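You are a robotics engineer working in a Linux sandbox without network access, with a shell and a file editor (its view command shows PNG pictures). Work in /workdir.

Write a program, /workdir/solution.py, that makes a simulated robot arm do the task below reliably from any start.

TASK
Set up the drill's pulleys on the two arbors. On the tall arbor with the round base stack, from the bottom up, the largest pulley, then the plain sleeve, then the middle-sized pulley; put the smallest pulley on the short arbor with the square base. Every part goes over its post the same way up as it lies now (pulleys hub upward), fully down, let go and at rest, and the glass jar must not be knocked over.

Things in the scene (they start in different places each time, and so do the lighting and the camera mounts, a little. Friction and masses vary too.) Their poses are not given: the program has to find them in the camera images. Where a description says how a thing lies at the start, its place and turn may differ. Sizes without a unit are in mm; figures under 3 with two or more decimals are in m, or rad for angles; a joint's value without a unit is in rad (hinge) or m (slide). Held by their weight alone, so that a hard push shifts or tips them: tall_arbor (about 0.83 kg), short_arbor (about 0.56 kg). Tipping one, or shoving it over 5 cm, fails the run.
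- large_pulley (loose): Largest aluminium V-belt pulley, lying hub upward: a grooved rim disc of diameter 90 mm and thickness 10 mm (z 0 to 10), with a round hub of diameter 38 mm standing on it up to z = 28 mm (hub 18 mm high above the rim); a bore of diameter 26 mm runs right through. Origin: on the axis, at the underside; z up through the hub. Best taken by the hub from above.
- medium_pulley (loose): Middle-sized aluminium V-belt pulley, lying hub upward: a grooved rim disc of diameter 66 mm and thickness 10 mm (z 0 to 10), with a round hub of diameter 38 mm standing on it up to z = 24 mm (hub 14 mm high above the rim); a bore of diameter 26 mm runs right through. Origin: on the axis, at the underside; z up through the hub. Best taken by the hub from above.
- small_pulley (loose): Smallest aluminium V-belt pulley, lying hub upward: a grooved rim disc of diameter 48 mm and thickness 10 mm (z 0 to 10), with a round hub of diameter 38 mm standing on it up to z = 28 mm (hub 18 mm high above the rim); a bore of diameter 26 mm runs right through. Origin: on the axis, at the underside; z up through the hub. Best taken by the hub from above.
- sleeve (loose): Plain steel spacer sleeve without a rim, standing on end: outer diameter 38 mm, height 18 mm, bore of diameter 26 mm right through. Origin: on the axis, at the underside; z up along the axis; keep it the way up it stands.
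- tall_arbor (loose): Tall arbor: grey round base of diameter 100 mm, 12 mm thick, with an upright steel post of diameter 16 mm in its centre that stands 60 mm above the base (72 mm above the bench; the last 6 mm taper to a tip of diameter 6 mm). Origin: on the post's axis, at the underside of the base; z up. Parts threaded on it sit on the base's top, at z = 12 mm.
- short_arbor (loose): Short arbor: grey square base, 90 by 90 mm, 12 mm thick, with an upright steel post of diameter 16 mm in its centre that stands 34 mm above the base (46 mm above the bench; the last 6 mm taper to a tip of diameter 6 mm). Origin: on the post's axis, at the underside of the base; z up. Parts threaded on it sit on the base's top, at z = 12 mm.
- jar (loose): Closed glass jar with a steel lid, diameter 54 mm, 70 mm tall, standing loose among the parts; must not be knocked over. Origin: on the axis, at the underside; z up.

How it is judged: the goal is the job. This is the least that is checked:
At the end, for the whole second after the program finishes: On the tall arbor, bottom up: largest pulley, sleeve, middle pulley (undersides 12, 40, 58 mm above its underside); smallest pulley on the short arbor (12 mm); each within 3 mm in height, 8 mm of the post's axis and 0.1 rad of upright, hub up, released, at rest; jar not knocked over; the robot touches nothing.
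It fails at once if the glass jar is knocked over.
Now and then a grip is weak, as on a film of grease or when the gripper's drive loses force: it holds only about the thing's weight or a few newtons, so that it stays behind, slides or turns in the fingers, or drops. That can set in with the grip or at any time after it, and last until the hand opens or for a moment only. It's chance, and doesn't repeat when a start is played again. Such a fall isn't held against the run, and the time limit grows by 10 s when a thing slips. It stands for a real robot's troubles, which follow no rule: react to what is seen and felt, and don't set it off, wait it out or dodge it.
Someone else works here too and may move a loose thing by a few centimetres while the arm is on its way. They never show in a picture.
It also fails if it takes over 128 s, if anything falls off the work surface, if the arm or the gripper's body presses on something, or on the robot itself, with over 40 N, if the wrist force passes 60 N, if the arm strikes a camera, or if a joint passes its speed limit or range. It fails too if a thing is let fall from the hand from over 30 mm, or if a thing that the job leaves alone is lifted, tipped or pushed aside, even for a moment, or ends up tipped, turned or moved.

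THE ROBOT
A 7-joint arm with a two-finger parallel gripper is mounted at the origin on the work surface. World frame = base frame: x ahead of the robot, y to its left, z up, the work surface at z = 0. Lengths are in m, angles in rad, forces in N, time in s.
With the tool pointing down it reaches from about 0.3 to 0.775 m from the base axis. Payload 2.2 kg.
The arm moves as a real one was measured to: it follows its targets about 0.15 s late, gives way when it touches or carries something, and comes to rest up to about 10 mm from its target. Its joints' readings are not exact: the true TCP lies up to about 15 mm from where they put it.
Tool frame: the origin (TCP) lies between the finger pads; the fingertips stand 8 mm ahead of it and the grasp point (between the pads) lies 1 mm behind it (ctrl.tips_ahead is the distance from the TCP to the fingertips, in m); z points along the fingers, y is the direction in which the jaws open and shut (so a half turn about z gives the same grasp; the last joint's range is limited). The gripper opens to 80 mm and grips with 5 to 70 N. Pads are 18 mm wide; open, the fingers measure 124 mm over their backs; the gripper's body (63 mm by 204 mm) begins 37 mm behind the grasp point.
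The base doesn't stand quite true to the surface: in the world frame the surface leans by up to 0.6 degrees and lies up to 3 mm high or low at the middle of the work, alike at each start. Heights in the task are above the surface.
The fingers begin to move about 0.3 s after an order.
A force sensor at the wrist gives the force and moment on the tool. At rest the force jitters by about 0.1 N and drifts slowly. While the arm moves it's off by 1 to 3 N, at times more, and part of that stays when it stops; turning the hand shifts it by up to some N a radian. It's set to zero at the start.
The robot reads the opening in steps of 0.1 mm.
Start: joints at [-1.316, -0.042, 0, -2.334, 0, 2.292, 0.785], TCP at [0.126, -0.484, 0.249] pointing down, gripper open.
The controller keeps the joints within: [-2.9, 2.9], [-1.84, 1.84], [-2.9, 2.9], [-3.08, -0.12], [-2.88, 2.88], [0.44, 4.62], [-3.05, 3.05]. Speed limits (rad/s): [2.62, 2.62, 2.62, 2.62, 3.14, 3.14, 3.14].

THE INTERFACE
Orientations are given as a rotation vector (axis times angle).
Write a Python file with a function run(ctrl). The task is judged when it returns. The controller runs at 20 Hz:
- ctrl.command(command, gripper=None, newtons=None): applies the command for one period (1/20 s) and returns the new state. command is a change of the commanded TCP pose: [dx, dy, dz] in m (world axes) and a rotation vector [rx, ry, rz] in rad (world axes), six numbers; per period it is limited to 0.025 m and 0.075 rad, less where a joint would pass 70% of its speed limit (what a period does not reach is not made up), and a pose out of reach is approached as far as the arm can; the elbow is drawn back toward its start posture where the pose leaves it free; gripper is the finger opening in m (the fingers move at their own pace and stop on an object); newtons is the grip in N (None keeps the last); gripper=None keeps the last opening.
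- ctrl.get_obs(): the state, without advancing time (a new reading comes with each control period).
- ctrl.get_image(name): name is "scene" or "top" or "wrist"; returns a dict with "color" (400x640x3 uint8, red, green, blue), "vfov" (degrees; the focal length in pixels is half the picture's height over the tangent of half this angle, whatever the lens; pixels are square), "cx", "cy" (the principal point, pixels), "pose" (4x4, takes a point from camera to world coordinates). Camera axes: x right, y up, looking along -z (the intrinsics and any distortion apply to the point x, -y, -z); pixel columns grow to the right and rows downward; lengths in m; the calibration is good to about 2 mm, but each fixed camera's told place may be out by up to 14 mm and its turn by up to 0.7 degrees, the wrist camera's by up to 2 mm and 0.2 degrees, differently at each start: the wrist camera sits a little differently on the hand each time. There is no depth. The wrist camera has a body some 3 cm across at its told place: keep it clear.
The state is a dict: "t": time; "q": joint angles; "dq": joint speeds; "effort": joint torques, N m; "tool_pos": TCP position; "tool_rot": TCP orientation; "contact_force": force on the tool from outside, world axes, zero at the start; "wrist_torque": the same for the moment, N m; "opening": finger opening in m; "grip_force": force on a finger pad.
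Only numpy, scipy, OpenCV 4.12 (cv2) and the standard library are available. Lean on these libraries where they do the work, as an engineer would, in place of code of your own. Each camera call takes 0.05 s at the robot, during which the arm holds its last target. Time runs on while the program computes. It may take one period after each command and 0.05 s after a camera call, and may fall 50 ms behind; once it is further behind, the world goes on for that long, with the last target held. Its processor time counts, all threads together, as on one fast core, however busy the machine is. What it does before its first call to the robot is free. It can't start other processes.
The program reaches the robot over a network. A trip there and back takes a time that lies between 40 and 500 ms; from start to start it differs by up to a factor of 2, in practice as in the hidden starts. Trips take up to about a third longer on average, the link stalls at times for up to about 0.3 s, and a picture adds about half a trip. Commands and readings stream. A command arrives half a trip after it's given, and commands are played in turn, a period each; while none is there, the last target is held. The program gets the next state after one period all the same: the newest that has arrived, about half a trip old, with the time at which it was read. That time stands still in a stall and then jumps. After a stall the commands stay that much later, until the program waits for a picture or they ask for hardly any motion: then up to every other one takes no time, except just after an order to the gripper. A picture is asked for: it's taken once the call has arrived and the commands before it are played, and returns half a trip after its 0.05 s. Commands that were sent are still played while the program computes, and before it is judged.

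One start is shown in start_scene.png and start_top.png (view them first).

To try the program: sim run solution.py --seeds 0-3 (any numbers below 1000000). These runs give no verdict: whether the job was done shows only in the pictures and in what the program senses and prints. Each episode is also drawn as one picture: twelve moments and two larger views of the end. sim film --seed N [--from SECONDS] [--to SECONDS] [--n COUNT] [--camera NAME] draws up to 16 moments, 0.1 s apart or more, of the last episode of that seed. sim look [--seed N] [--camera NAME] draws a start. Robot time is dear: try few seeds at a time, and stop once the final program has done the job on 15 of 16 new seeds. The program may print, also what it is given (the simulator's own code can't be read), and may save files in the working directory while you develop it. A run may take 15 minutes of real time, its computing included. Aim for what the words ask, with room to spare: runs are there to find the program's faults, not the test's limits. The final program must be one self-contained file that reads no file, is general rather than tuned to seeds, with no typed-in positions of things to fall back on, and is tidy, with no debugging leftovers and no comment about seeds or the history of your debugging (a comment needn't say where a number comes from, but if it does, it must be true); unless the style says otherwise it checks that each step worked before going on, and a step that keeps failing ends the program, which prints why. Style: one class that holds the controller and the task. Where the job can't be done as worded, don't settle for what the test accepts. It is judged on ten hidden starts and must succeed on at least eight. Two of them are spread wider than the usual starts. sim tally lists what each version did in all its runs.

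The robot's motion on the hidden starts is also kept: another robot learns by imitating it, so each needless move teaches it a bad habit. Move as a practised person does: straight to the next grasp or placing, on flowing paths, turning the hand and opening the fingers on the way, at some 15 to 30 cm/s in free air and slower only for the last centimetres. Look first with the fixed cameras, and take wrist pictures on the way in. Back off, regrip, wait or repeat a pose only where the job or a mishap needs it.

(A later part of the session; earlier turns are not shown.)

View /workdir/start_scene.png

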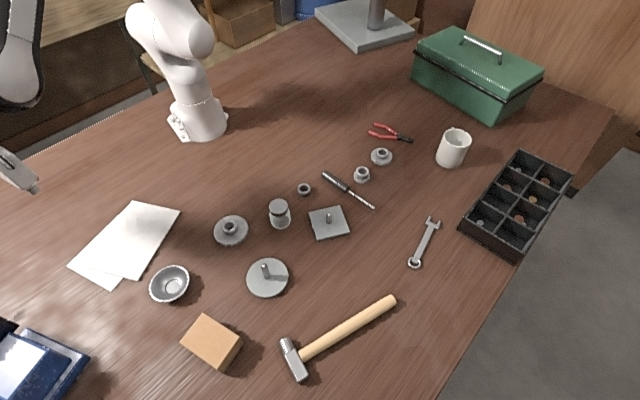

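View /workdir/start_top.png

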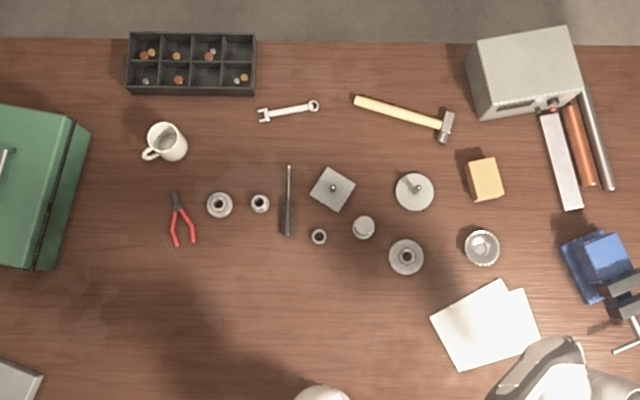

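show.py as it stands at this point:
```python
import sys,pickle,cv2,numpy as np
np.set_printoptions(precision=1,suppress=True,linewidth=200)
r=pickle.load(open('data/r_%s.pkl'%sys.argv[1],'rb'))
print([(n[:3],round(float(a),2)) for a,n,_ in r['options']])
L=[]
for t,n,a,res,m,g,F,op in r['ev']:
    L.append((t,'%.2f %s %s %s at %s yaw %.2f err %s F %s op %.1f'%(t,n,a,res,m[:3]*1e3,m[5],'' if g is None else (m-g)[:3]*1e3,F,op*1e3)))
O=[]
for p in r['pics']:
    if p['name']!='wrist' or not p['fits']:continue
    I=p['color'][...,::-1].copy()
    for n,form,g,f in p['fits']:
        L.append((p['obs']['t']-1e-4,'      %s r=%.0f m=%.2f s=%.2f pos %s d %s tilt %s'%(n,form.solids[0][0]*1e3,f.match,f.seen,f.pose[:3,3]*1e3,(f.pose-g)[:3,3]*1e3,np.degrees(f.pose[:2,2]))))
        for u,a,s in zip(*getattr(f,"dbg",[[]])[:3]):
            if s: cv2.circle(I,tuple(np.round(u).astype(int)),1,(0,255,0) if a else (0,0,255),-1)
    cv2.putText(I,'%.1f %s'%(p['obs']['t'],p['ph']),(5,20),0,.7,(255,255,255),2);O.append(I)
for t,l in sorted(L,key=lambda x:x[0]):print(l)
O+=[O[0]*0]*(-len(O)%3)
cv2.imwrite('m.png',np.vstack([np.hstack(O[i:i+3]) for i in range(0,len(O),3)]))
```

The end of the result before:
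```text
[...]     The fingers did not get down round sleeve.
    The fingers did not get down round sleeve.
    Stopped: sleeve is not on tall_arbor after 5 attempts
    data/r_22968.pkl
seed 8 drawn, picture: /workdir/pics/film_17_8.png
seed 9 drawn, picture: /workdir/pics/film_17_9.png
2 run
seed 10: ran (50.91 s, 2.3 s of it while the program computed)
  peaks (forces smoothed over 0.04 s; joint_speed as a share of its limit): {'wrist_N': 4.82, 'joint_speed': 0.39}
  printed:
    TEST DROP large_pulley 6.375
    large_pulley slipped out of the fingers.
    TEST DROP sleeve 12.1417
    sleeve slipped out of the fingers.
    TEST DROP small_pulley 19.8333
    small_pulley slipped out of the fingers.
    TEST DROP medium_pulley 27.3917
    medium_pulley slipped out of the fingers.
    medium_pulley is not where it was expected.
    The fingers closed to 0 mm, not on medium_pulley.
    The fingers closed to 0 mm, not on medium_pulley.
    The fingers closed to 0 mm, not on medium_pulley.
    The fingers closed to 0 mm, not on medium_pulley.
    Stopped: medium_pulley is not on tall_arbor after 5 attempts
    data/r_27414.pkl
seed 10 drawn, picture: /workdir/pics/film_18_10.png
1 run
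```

```bash
cd /workdir; sed -i 's/    for n,form,g,f in p\[.fits.\]:/    best=max(p["fits"],key=lambda x:x[3].match)[3]\n    for n,form,g,f in p["fits"]:/; s/if s: cv2.circle/if s and (len(p["fits"])<6 or f is best): cv2.circle/; s/^O+=\[O\[0\]\*0\]/O=O[:15];O+=[O[0]*0]/' show.py; for k in 22967 22968 27414; do python3 show.py $k|grep -v -E "m=0.[0-4].* s=(0|1.00).*tilt \[ *-?[0-9]+\.[0-9]|fly|_fingers" | cut -c1-130|head -60; cp m.png m$k.png; done
```

View /workdir/m22967.png

View /workdir/m22968.png

View /workdir/m27414.png

```text
[('lar', 1.21), ('med', 1.15), ('sma', 1.12), ('sma', 0.38), ('sle', 1.05), ('tal', 1.19), ('tal', 0.45), ('sho', 1.14), ('jar', 1
      locate r=45 m=0.86 s=1.00 pos [ 423.  -188.9    3.3] d [11.  14.3  2.4] tilt [0.2 0.7]
      locate r=27 m=0.00 s=0.11 pos [ 571.9 -146.1    1. ] d [ 45. -39.   0.] tilt [0. 0.]
3.17 sight_part ['large_pulley', 'tall_arbor'] True at [ 411.  -199.6  117. ] yaw -1.53 err  F [ 0.1  1.4 -0.6] op 58.0
4.17 lower [] True at [ 425.  -190.7   33.6] yaw -1.54 err [ 2.1 -1.7  4.2] F [-0.1  0.1 -0.2] op 58.0
      locate r=50 m=1.00 s=0.46 pos [406.6 193.8   5. ] d [-1.4 -2.6  2.7] tilt [0. 0.]
7.16 sight_arbor ['tall_arbor'] True at [406.9 195.4 137.3] yaw -0.79 err  F [0.8 1.1 0.5] op 42.8
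7.41 lower [] False at [410.8 193.1 125.6] yaw -0.79 err [ 2.8  0.8 82.7] F [-0.4 -0.4  0. ] op 27.3
      locate r=45 m=0.57 s=0.92 pos [409.3 188.6  27.6] d [ 0.5 -6.9 25.3] tilt [2.4 3.9]
      locate r=45 m=0.57 s=0.92 pos [409.3 188.6  27.6] d [ 0.5 -6.9 25.3] tilt [2.4 3.9]
      locate r=45 m=0.75 s=0.93 pos [409.2 188.7  25. ] d [ 0.4 -6.7  9.3] tilt [-0.8 -1.7]
      locate r=45 m=0.79 s=0.94 pos [409.1 188.5  26.2] d [ 0.3 -7.  10.5] tilt [-3.2  0.2]
      locate r=45 m=0.79 s=0.94 pos [409.1 188.5  26.1] d [ 0.3 -7.  10.5] tilt [-3.2  0.2]
      locate r=45 m=0.53 s=0.96 pos [409.2 188.5  19.1] d [ 0.4 -7.   3.4] tilt [-7.   3.9]
      locate r=45 m=0.73 s=0.94 pos [409.5 188.6  24.8] d [ 0.7 -6.9  9.1] tilt [-5.3  0.8]
      locate r=45 m=0.79 s=0.94 pos [409.1 188.5  26.2] d [ 0.3 -7.  10.5] tilt [-3.3  0.2]
      locate r=50 m=1.00 s=0.91 pos [406.  195.    4.9] d [-0.6  1.2 -0.1] tilt [0. 0.]
8.22 sight_part ['large_pulley', 'tall_arbor'] True at [411.5 195.2 115.6] yaw -0.91 err  F [-0.5 -1.1  0.9] op 39.4
9.38 lower [] True at [407.8 188.5  56.6] yaw -0.81 err [-1.3  0.   4.4] F [0.7 0.4 0.9] op 58.0
      locate r=45 m=0.56 s=1.00 pos [418.9 194.4  31.1] d [9.8 5.9 4.9] tilt [-2.1  2.7]
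      locate r=45 m=0.51 s=1.00 pos [419.  201.3  21.1] d [ 9.8 12.8 18.7] tilt [-0.3  0.7]
      locate r=45 m=0.64 s=1.00 pos [418.3 195.   28.1] d [ 9.2  6.5 12.5] tilt [-3.9 -5.3]
      locate r=45 m=0.62 s=1.00 pos [417.8 193.6  26.6] d [ 8.7  5.1 10.9] tilt [ 2.7 10.5]
      locate r=45 m=0.63 s=1.00 pos [417.8 193.5  26.2] d [ 8.7  5.  10.6] tilt [ 2.3 10.8]
      locate r=45 m=0.56 s=1.00 pos [417.8 193.   24.9] d [8.7 4.5 9.2] tilt [ 2.2 12.6]
      fit_rims r=45 m=0.26 s=1.00 pos [411.5 196.1  16.7] d [ 5.4  1.1 -0.2] tilt [0. 0.]
      locate r=50 m=0.77 s=1.00 pos [416.2 202.6   6.7] d [10.2  7.6  1.8] tilt [0. 0.]
12.39 sight_on_post ['large_pulley', 'tall_arbor'] False at [404.8 183.9 131.5] yaw -0.79 err  F [0.7 0.  0. ] op 58.0
12.39 sight_part ['large_pulley', 'tall_arbor'] True at [404.8 183.9 131.5] yaw -0.79 err  F [0.7 0.  0. ] op 58.0
13.85 sight_part ['large_pulley'] False at [418.7 191.9 118.1] yaw -1.42 err  F [0.2 0.  1.1] op 58.0
14.71 lower [] True at [415.6 193.   58.2] yaw -1.47 err [-1.   0.4  4.2] F [ 0.   0.3 -0.5] op 58.0
      locate r=45 m=0.73 s=1.00 pos [415.8 194.8  30.8] d [-2.6 -0.2  2.7] tilt [-7.8 -0.6]
      locate r=45 m=0.65 s=1.00 pos [415.6 195.4  27.4] d [-2.7  0.4 25. ] tilt [-5.7 -4.4]
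      locate r=45 m=0.56 s=1.00 pos [420.5 204.1  17.5] d [2.2 9.1 1.8] tilt [-1.1 -0.6]
      locate r=45 m=0.56 s=1.00 pos [416.5 195.8  26.5] d [-1.8  0.8 10.8] tilt [-9.6 -9.4]
      fit_rims r=45 m=0.36 s=1.00 pos [420.1 203.5  18. ] d [ 3.9  0.9 -0.6] tilt [0. 0.]
      locate r=50 m=0.59 s=1.00 pos [417.7 202.9   8.3] d [1.5 0.3 1.6] tilt [0. 0.]
17.56 sight_on_post ['large_pulley', 'tall_arbor'] False at [408.9 190.5 136.2] yaw -1.46 err  F [-0.3  0.3  0.3] op 58.0
17.56 sight_part ['large_pulley', 'tall_arbor'] True at [408.9 190.5 136.2] yaw -1.46 err  F [-0.3  0.3  0.3] op 58.0
      locate r=45 m=0.72 s=0.96 pos [417.9 196.3  29.5] d [ 2.1  1.5 -1.3] tilt [-7.2 -1.1]
      locate r=50 m=0.63 s=0.95 pos [417.4 203.9   8.3] d [1.2 1.3 1.6] tilt [0. 0.]
18.87 sight_part ['large_pulley'] True at [414.1 194.7 120.4] yaw -0.99 err  F [ 0.3 -0.2  0.3] op 58.0
21.12 lower [] True at [414.4 195.9  59.5] yaw 0.26 err [-0.2  0.1  4.2] F [ 0.3  0.3 -0.3] op 58.0
      locate r=45 m=0.81 s=1.00 pos [425.3 196.   28.4] d [ 7.5 -0.3 -1.2] tilt [-2.3 -0. ]
      locate r=50 m=1.00 s=1.00 pos [419.8 196.9   5.3] d [ 3.6 -5.7 -1.4] tilt [0. 0.]
      locate r=45 m=0.00 s=0.06 pos [561.5 145.2   3.3] d [-42. -42.   0.] tilt [0. 0.]
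24.05 sight_part ['large_pulley', 'tall_arbor'] True at [407.  190.5 137.4] yaw 0.26 err  F [ 0.9 -0.1 -0.1] op 58.0
25.10 lower [] True at [428.9 197.3  58.4] yaw 0.26 err [3.5 1.3 4. ] F [ 1.7  0.3 -0.3] op 58.0
[('lar', 1.12), ('lar', 0.55), ('med', 1.15), ('sma', 1.05), ('sma', 0.27), ('sle', 1.1), ('tal', 1.34), ('tal', 0.42), ('tal', 0.
      locate r=24 m=0.99 s=1.00 pos [ 540.6 -291.7    3.5] d [-11.  -13.1   3.2] tilt [-0.2  1.5]
3.23 sight_part ['small_pulley', 'short_arbor'] True at [ 550.  -273.5  110.4] yaw -1.68 err  F [ 0.9 -0.1 -0.6] op 58.0
4.28 lower [] True at [ 540.6 -291.    30.4] yaw -1.70 err [0.1 0.7 3.9] F [-0.4  0.1 -0.6] op 58.0
      locate r=45 m=1.00 s=0.73 pos [390.6 267.6   5.9] d [-3.3 -1.8  3.4] tilt [0. 0.]
8.04 sight_arbor ['short_arbor'] True at [391.8 268.5 110.7] yaw -0.64 err  F [ 0.5  1.2 -0.3] op 42.8
8.29 lower [] False at [396.6 267.1  98.7] yaw -0.64 err [ 4.6  0.5 57.5] F [ 0.3 -0.2  0.5] op 28.1
      fit_rims r=24 m=0.54 s=1.00 pos [393.9 267.6  16.3] d [-0.6 -0.8 -1.6] tilt [0. 0.]
9.15 sight_on_post ['small_pulley', 'short_arbor'] True at [395.5 268.3 102.4] yaw -0.38 err  F [-0.2  0.3 -0.1] op 44.4
9.15 sight_part ['small_pulley', 'short_arbor'] True at [395.5 268.3 102.4] yaw -0.38 err  F [-0.2  0.3 -0.1] op 44.4
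      locate r=45 m=0.88 s=0.95 pos [523.5 242.    7.6] d [-18.2 -12.1   3.4] tilt [-1.5 -0.1]
      locate r=45 m=0.75 s=0.17 pos [392.8 263.9   5.9] d [ 2.2 -3.7  0. ] tilt [0. 0.]
10.53 sight_part ['large_pulley', 'tall_arbor'] True at [542.8 251.6 113.8] yaw -0.35 err  F [ 0.4  0.2 -0.4] op 58.0
11.68 lower [] True at [521.1 240.8  38. ] yaw -0.34 err [-2.4 -1.2  4.4] F [-1.2 -0.2 -0.9] op 58.0
      locate r=50 m=0.95 s=0.42 pos [678.5  73.3   8.5] d [ 0.8 -2.5  3.3] tilt [0. 0.]
14.10 sight_arbor ['tall_arbor'] True at [679.4  72.  137.3] yaw -0.35 err  F [-0.3  0.6  0.3] op 43.0
14.30 lower [] False at [682.3  72.8 130. ] yaw -0.35 err [ 3.6 -0.4 82.3] F [-0.4  0.2 -0.7] op 28.1
      locate r=45 m=0.54 s=0.97 pos [674.7  74.3  19.4] d [-7.7  1.9 14.4] tilt [-1.   0.5]
      locate r=45 m=0.54 s=0.97 pos [674.7  74.3  19.4] d [-7.7  1.9 14.4] tilt [-1.   0.5]
      locate r=45 m=0.60 s=0.98 pos [681.5  68.   28.6] d [-0.9 -4.4 10.4] tilt [ 6.6 -5. ]
      locate r=45 m=0.64 s=0.97 pos [681.8  67.6  30.8] d [-0.6 -4.8 12.5] tilt [9.  0.6]
      locate r=45 m=0.55 s=0.97 pos [674.7  74.3  19.5] d [-7.6  1.9  1.3] tilt [-1.   0.5]
      locate r=45 m=0.53 s=1.00 pos [683.4  66.6  29.4] d [ 1.  -5.8 11.1] tilt [-11.9   8.7]
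      locate r=45 m=0.40 s=0.98 pos [682.7  66.9  34.2] d [ 0.3 -5.5 16. ] tilt [-8.   5.7]
      fit_rims r=45 m=0.28 s=1.00 pos [682.5  69.4  21.6] d [ 0.1 -3.1  1.1] tilt [0. 0.]
      locate r=50 m=0.60 s=0.96 pos [677.9  73.6  10.3] d [-0.6  0.3  1.8] tilt [0. 0.]
15.31 sight_on_post ['large_pulley', 'tall_arbor'] False at [680.2  71.9 116.1] yaw -0.74 err  F [ 0.3  0.4 -0.7] op 57.0
15.31 sight_part ['large_pulley', 'tall_arbor'] True at [680.2  71.9 116.1] yaw -0.74 err  F [ 0.3  0.4 -0.7] op 57.0
16.60 lower [] True at [688.8  68.5  59.9] yaw -0.65 err [3.  0.6 3.5] F [ 0.3  0.1 -0.5] op 58.0
      locate r=45 m=0.60 s=1.00 pos [680.9  77.1  19.7] d [-0.9  9.6 14.7] tilt [-1.4  0. ]
      locate r=45 m=0.60 s=1.00 pos [684.   66.9  33.2] d [ 2.2 -0.6 15. ] tilt [-6.7 -6.8]
      locate r=45 m=0.60 s=1.00 pos [680.7  77.4  19.2] d [-1.1  9.8  0.9] tilt [-1.2 -0.1]
      locate r=45 m=0.62 s=1.00 pos [681.   76.6  20.5] d [-0.8  9.1  2.3] tilt [-1.5  0.3]
      fit_rims r=45 m=0.34 s=1.00 pos [680.4  77.2  19.4] d [ 1.9  3.9 -1.1] tilt [0. 0.]
      locate r=50 m=0.43 s=1.00 pos [678.9  73.   10. ] d [ 0.5 -0.3  1.5] tilt [0. 0.]
19.57 sight_on_post ['large_pulley', 'tall_arbor'] False at [679.4  66.7 133.6] yaw -0.64 err  F [-0.3 -0.4 -0.2] op 58.0
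19.57 sight_part ['large_pulley', 'tall_arbor'] True at [679.4  66.7 133.6] yaw -0.64 err  F [-0.3 -0.4 -0.2] op 58.0
      locate r=19 m=0.92 s=1.00 pos [456.2 -93.4   2.7] d [-0.3  0.6 -2.5] tilt [-1.   0.4]
      locate r=27 m=0.10 s=0.07 pos [575.1 -91.5   3.8] d [ 1.2 -0.4  0. ] tilt [0. 0.]
21.48 sight_part ['sleeve', 'tall_arbor'] True at [460.6 -96.2 105.1] yaw -0.00 err  F [-1.3 -0.5 -0.3] op 58.0
22.48 lower [] True at [457.2 -93.9  23. ] yaw 0.03 err [ 1.  -0.5  4.8] F [-0.2 -0.3 -0. ] op 58.0
      locate r=50 m=0.72 s=0.75 pos [680.9  73.8  11.1] d [2.4 0.5 2.6] tilt [0. 0.]
25.09 sight_arbor ['tall_arbor'] True at [679.7  75.8 130.6] yaw 0.04 err  F [-0.2  0.9  0.5] op 43.0
25.30 lower [] False at [684.7  74.8 121.3] yaw 0.04 err [ 2.1  0.9 54.2] F [-0.3  0.1 -0.4] op 28.1
      locate r=19 m=0.81 s=0.66 pos [758.9  -0.1 -34.4] d [ 76.3 -75.4 -44.1] tilt [1.7 9.1]
      locate r=50 m=0.55 s=0.89 pos [679.4  74.3  12.3] d [-1.5  0.5  1.2] tilt [0. 0.]
26.20 sight_part ['sleeve', 'tall_arbor'] True at [684.8  73.6 115.7] yaw -0.22 err  F [ 0.   1.  -0.3] op 49.4
      locate r=19 m=0.68 s=1.00 pos [738.7  12.2 -41.1] d [-20.2  12.2  -6.7] tilt [12.  -4.6]
      locate r=50 m=0.75 s=0.23 pos [681.4  71.3  10.8] d [ 0.5 -2.5 -0.3] tilt [0. 0.]
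27.38 sight_part ['sleeve'] True at [755.7   3.4  69.1] yaw -0.00 err  F [ 0.8 -1.3 -0.5] op 58.0
28.08 lower [] False at [739.6   7.9  16.4] yaw -0.15 err [-2.4 -3.  42.4] F [-5.6 -2.6 27.2] op 58.0
      locate r=19 m=0.58 s=1.00 pos [742.  14. -36.] d [3.2 1.8 5.1] tilt [ 3.2 -1.2]
      locate r=19 m=0.50 s=0.39 pos [693.   66.5  10.4] d [-45.8  54.4   6.3] tilt [-13.2  10.9]
      locate r=19 m=0.52 s=0.44 pos [692.   63.8   9.6] d [-46.7  51.7  -0.1] tilt [-14.7  15.6]
      locate r=19 m=0.55 s=0.45 pos [692.7  67.8   6.8] d [-46.1  55.7  -2.9] tilt [-19.7  13.3]
      locate r=19 m=0.59 s=0.39 pos [692.9  68.7   8. ] d [-45.8  56.6  -1.7] tilt [-17.5  10.7]
      fit_rims r=19 m=0.00 s=0.00 pos [680.9  73.8  51.1] d [0. 0. 0.] tilt [0. 0.]
29.29 sight_on_post ['sleeve', 'tall_arbor'] False at [742.3  14.9  69.8] yaw -0.18 err  F [-0.9 -0.3 -0.7] op 58.0
29.29 sight_part ['sleeve', 'tall_arbor'] False at [742.3  14.9  69.8] yaw -0.18 err  F [-0.9 -0.3 -0.7] op 58.0
      locate r=19 m=0.82 s=1.00 pos [743.7  12.2 -48.4] d [ 5.   0.  -7.3] tilt [ 9.5 -2.3]
[('lar', 1.23), ('lar', 0.67), ('med', 1.12), ('sma', 1.12), ('sma', 0.31), ('sle', 1.19), ('tal', 1.45), ('tal', 0.38), ('sho', 1
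      locate r=45 m=0.88 s=1.00 pos [ 617.  -229.8    4.5] d [  7.1 -10.9   3.9] tilt [-0.3  0.9]
      locate r=50 m=0.55 s=0.16 pos [ 508.6 -112.5    2.7] d [ 2.  -7.8 -0.3] tilt [0. 0.]
3.58 sight_part ['large_pulley', 'tall_arbor'] True at [ 607.6 -214.2  111.7] yaw -1.31 err  F [ 0.7  0.7 -1. ] op 58.0
4.58 lower [] True at [ 618.9 -230.7   35.1] yaw -1.32 err [ 1.8 -0.9  4.6] F [-0.8 -1.  -0.2] op 58.0
      locate r=50 m=1.00 s=0.47 pos [ 510.5 -108.5    2.8] d [ 3.9 -3.8 -0.2] tilt [0. 0.]
      locate r=45 m=0.00 s=0.13 pos [595.7  18.5   2.7] d [ 45. -39.   0.] tilt [0. 0.]
6.72 sight_arbor ['tall_arbor'] True at [ 511.7 -107.8  128.4] yaw -1.30 err  F [-0.3  0.4 -2.2] op 37.5
7.38 lower [] False at [ 510.  -113.8  103.6] yaw -1.31 err [-1.4 -1.  60.3] F [-0.4 -0.  -0.2] op 28.1
      locate r=45 m=0.67 s=0.92 pos [ 509.7 -114.6   22.4] d [ 0.4 -4.9 20.6] tilt [-1.   4.3]
      locate r=45 m=0.67 s=0.92 pos [ 509.7 -114.6   22.4] d [ 0.4 -4.9 20.6] tilt [-1.   4.3]
      locate r=45 m=0.66 s=0.92 pos [ 509.7 -114.6   22.3] d [ 0.4 -4.9  7.2] tilt [-1.3  4.4]
      locate r=45 m=0.70 s=0.92 pos [ 509.7 -114.8   21.1] d [ 0.4 -5.1  6. ] tilt [-1.1  5.7]
      locate r=45 m=0.67 s=0.92 pos [ 509.7 -114.6   22.1] d [ 0.4 -4.9  7. ] tilt [-1.7  4.5]
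      locate r=45 m=0.65 s=0.92 pos [ 509.7 -114.7   22.2] d [ 0.4 -5.   7.1] tilt [-2.1  4.5]
      locate r=45 m=0.64 s=0.92 pos [ 509.8 -114.    19.2] d [ 0.5 -4.3  4.1] tilt [-5.3 -2.7]
      fit_rims r=45 m=0.46 s=1.00 pos [ 509.6 -109.1   14. ] d [ 0.3  0.6 -0.8] tilt [0. 0.]
8.17 sight_on_post ['large_pulley', 'tall_arbor'] True at [ 516.1 -111.   101.3] yaw -1.51 err  F [-0.   0.5  0.3] op 39.4
8.17 sight_part ['large_pulley', 'tall_arbor'] True at [ 516.1 -111.   101.3] yaw -1.51 err  F [-0.   0.5  0.3] op 39.4
      locate r=19 m=0.99 s=1.00 pos [ 401.8 -170.1    1.5] d [-0.   1.  -0.5] tilt [-1.2  1.3]
      locate r=50 m=0.95 s=0.55 pos [ 509.3 -106.2    2.7] d [-1.2  2.3 -0.1] tilt [0. 0.]
9.49 sight_part ['sleeve', 'tall_arbor'] True at [ 405.5 -173.1   99.6] yaw -1.62 err  F [-0.8 -1.7 -0.3] op 58.0
10.49 lower [] True at [ 403.  -171.    21.1] yaw -1.62 err [ 1.1 -0.9  4.1] F [ 0.6 -0.6 -0.3] op 58.0
      fit_rims r=19 m=0.57 s=1.00 pos [ 509.1 -102.2  111.2] d [ 0.2  2.3 -5.6] tilt [-0.8 -0.8]
      locate r=50 m=0.99 s=0.86 pos [ 510.9 -107.8    2.4] d [ 1.6 -1.5 -0.3] tilt [0. 0.]
      locate r=45 m=0.00 s=0.04 pos [517.7  79.1   2.5] d [-33.  21.   0.] tilt [0. 0.]
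12.63 sight_arbor ['tall_arbor'] True at [ 509.2 -105.1  124.2] yaw -1.46 err  F [ 0.4  0.3 -0.5] op 42.4
12.91 lower [] False at [ 511.6 -105.8  117.6] yaw -1.46 err [ 0.8  4.7 53.9] F [ 0.8 -0.   0.8] op 31.3
      fit_rims r=19 m=0.50 s=1.00 pos [ 509.  -104.4   42.9] d [-1.8  3.3  0.5] tilt [0. 0.]
14.49 sight_on_post ['sleeve', 'tall_arbor'] True at [ 514.1 -103.3  110.9] yaw -0.32 err  F [-0.  -0.5 -0.4] op 58.0
14.49 sight_part ['sleeve', 'tall_arbor'] True at [ 514.1 -103.3  110.9] yaw -0.32 err  F [-0.  -0.5 -0.4] op 58.0
      locate r=24 m=0.94 s=1.00 pos [423.  272.8   3.7] d [-0.8  3.5  2. ] tilt [-2.  -1.1]
16.73 sight_part ['small_pulley', 'short_arbor'] True at [420.1 270.1 114.1] yaw 0.97 err  F [0.1 0.9 0.8] op 58.0
17.73 lower [] True at [424.7 273.9  30.1] yaw 1.02 err [1.8 1.1 3.5] F [ 0.1 -1.1 -0.1] op 58.0
      fit_rims r=24 m=0.62 s=1.00 pos [548.4  57.6  89.7] d [-0.1  0.5 -1.2] tilt [-3.1 -0.8]
      locate r=45 m=0.93 s=0.72 pos [549.5  60.3   5.2] d [-1.1  1.7  2.5] tilt [0. 0.]
      locate r=27 m=0.45 s=0.20 pos [683.6 -41.1   2.3] d [ 19.8 -34.4   0.1] tilt [0. 0.]
      locate r=50 m=0.61 s=0.39 pos [ 508.2 -116.7    3.1] d [-2.7 -8.9  0.7] tilt [0. 0.]
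20.17 sight_arbor ['short_arbor'] True at [551.9  55.7 107.2] yaw 0.37 err  F [ 0.4 -0.8 -2.7] op 37.9
20.84 lower [] False at [550.1  60.4  76. ] yaw 0.34 err [-1.1  0.1 34.8] F [ 0.2 -0.8 -0.4] op 28.1
      fit_rims r=24 m=0.52 s=1.00 pos [547.2  63.   15.8] d [-1.3  3.1 -1.4] tilt [0. 0.]
21.83 sight_on_post ['small_pulley', 'short_arbor'] True at [544.9  60.3 104.3] yaw 0.33 err  F [ 0.1 -0.6 -0.3] op 56.8
21.83 sight_part ['small_pulley', 'short_arbor'] True at [544.9  60.3 104.3] yaw 0.33 err  F [ 0.1 -0.6 -0.3] op 56.8
      locate r=33 m=0.87 s=1.00 pos [528.3 310.7   8.4] d [-0.1  3.   5. ] tilt [-1.7 -0.2]
23.59 sight_part ['medium_pulley', 'tall_arbor'] True at [525.7 309.9 111.1] yaw -0.38 err  F [0.5 0.6 0.8] op 58.0
24.55 lower [] True at [529.9 311.5  34. ] yaw -0.42 err [1.6 0.8 3.6] F [ 0.  -0.7 -0.3] op 58.0
      locate r=50 m=1.00 s=0.62 pos [ 509.6 -108.     3.1] d [-1.3 -0.2  0.7] tilt [0. 0.]
      locate r=45 m=1.00 s=0.23 pos [546.8  57.2   5.2] d [-2.8 -3.1 -0. ] tilt [0. 0.]
27.74 sight_arbor ['tall_arbor'] True at [ 510.4 -112.4  132.4] yaw -0.43 err  F [-0.5 -1.6 -1.3] op 37.5
28.40 lower [] False at [ 511.8 -110.    93.2] yaw -0.42 err [-1.  -0.4  7.6] F [-0.5 -0.  -1.4] op 28.1
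      locate r=33 m=0.42 s=0.99 pos [ 513.3 -107.1   41.3] d [ 4.6  1.3 28. ] tilt [-6.  7.]
      locate r=33 m=0.32 s=1.00 pos [ 505.  -105.7   29.3] d [-3.6  2.8 16. ] tilt [-6.   4.7]
      fit_rims r=33 m=0.23 s=1.00 pos [ 508.7 -108.3   60.2] d [ 0.   0.2 -0.9] tilt [0. 0.]
29.64 sight_on_post ['medium_pulley', 'tall_arbor'] False at [ 509.1 -107.   102.5] yaw 0.22 err  F [ 0.1 -0.7 -0.8] op 58.0
29.64 sight_part ['medium_pulley', 'tall_arbor'] False at [ 509.1 -107.   102.5] yaw 0.22 err  F [ 0.1 -0.7 -0.8] op 58.0
      locate r=33 m=0.65 s=1.00 pos [ 500.9 -211.7   13.9] d [  -7.8 -103.2   10.4] tilt [6.8 9.2]
      locate r=33 m=0.65 s=1.00 pos [ 500.9 -211.7   13.9] d [  -7.8 -103.2   10.4] tilt [6.8 9.2]
      locate r=33 m=0.65 s=1.00 pos [ 500.8 -211.6   13.9] d [  -7.9 -103.2    0.6] tilt [6.9 9. ]
      locate r=33 m=0.67 s=1.00 pos [ 501.5 -211.3   15.3] d [  -7.2 -102.8    2. ] tilt [6.5 9.2]
      locate r=33 m=0.68 s=1.00 pos [ 501.2 -211.5   14.8] d [  -7.4 -103.     1.5] tilt [6.6 9.3]
```

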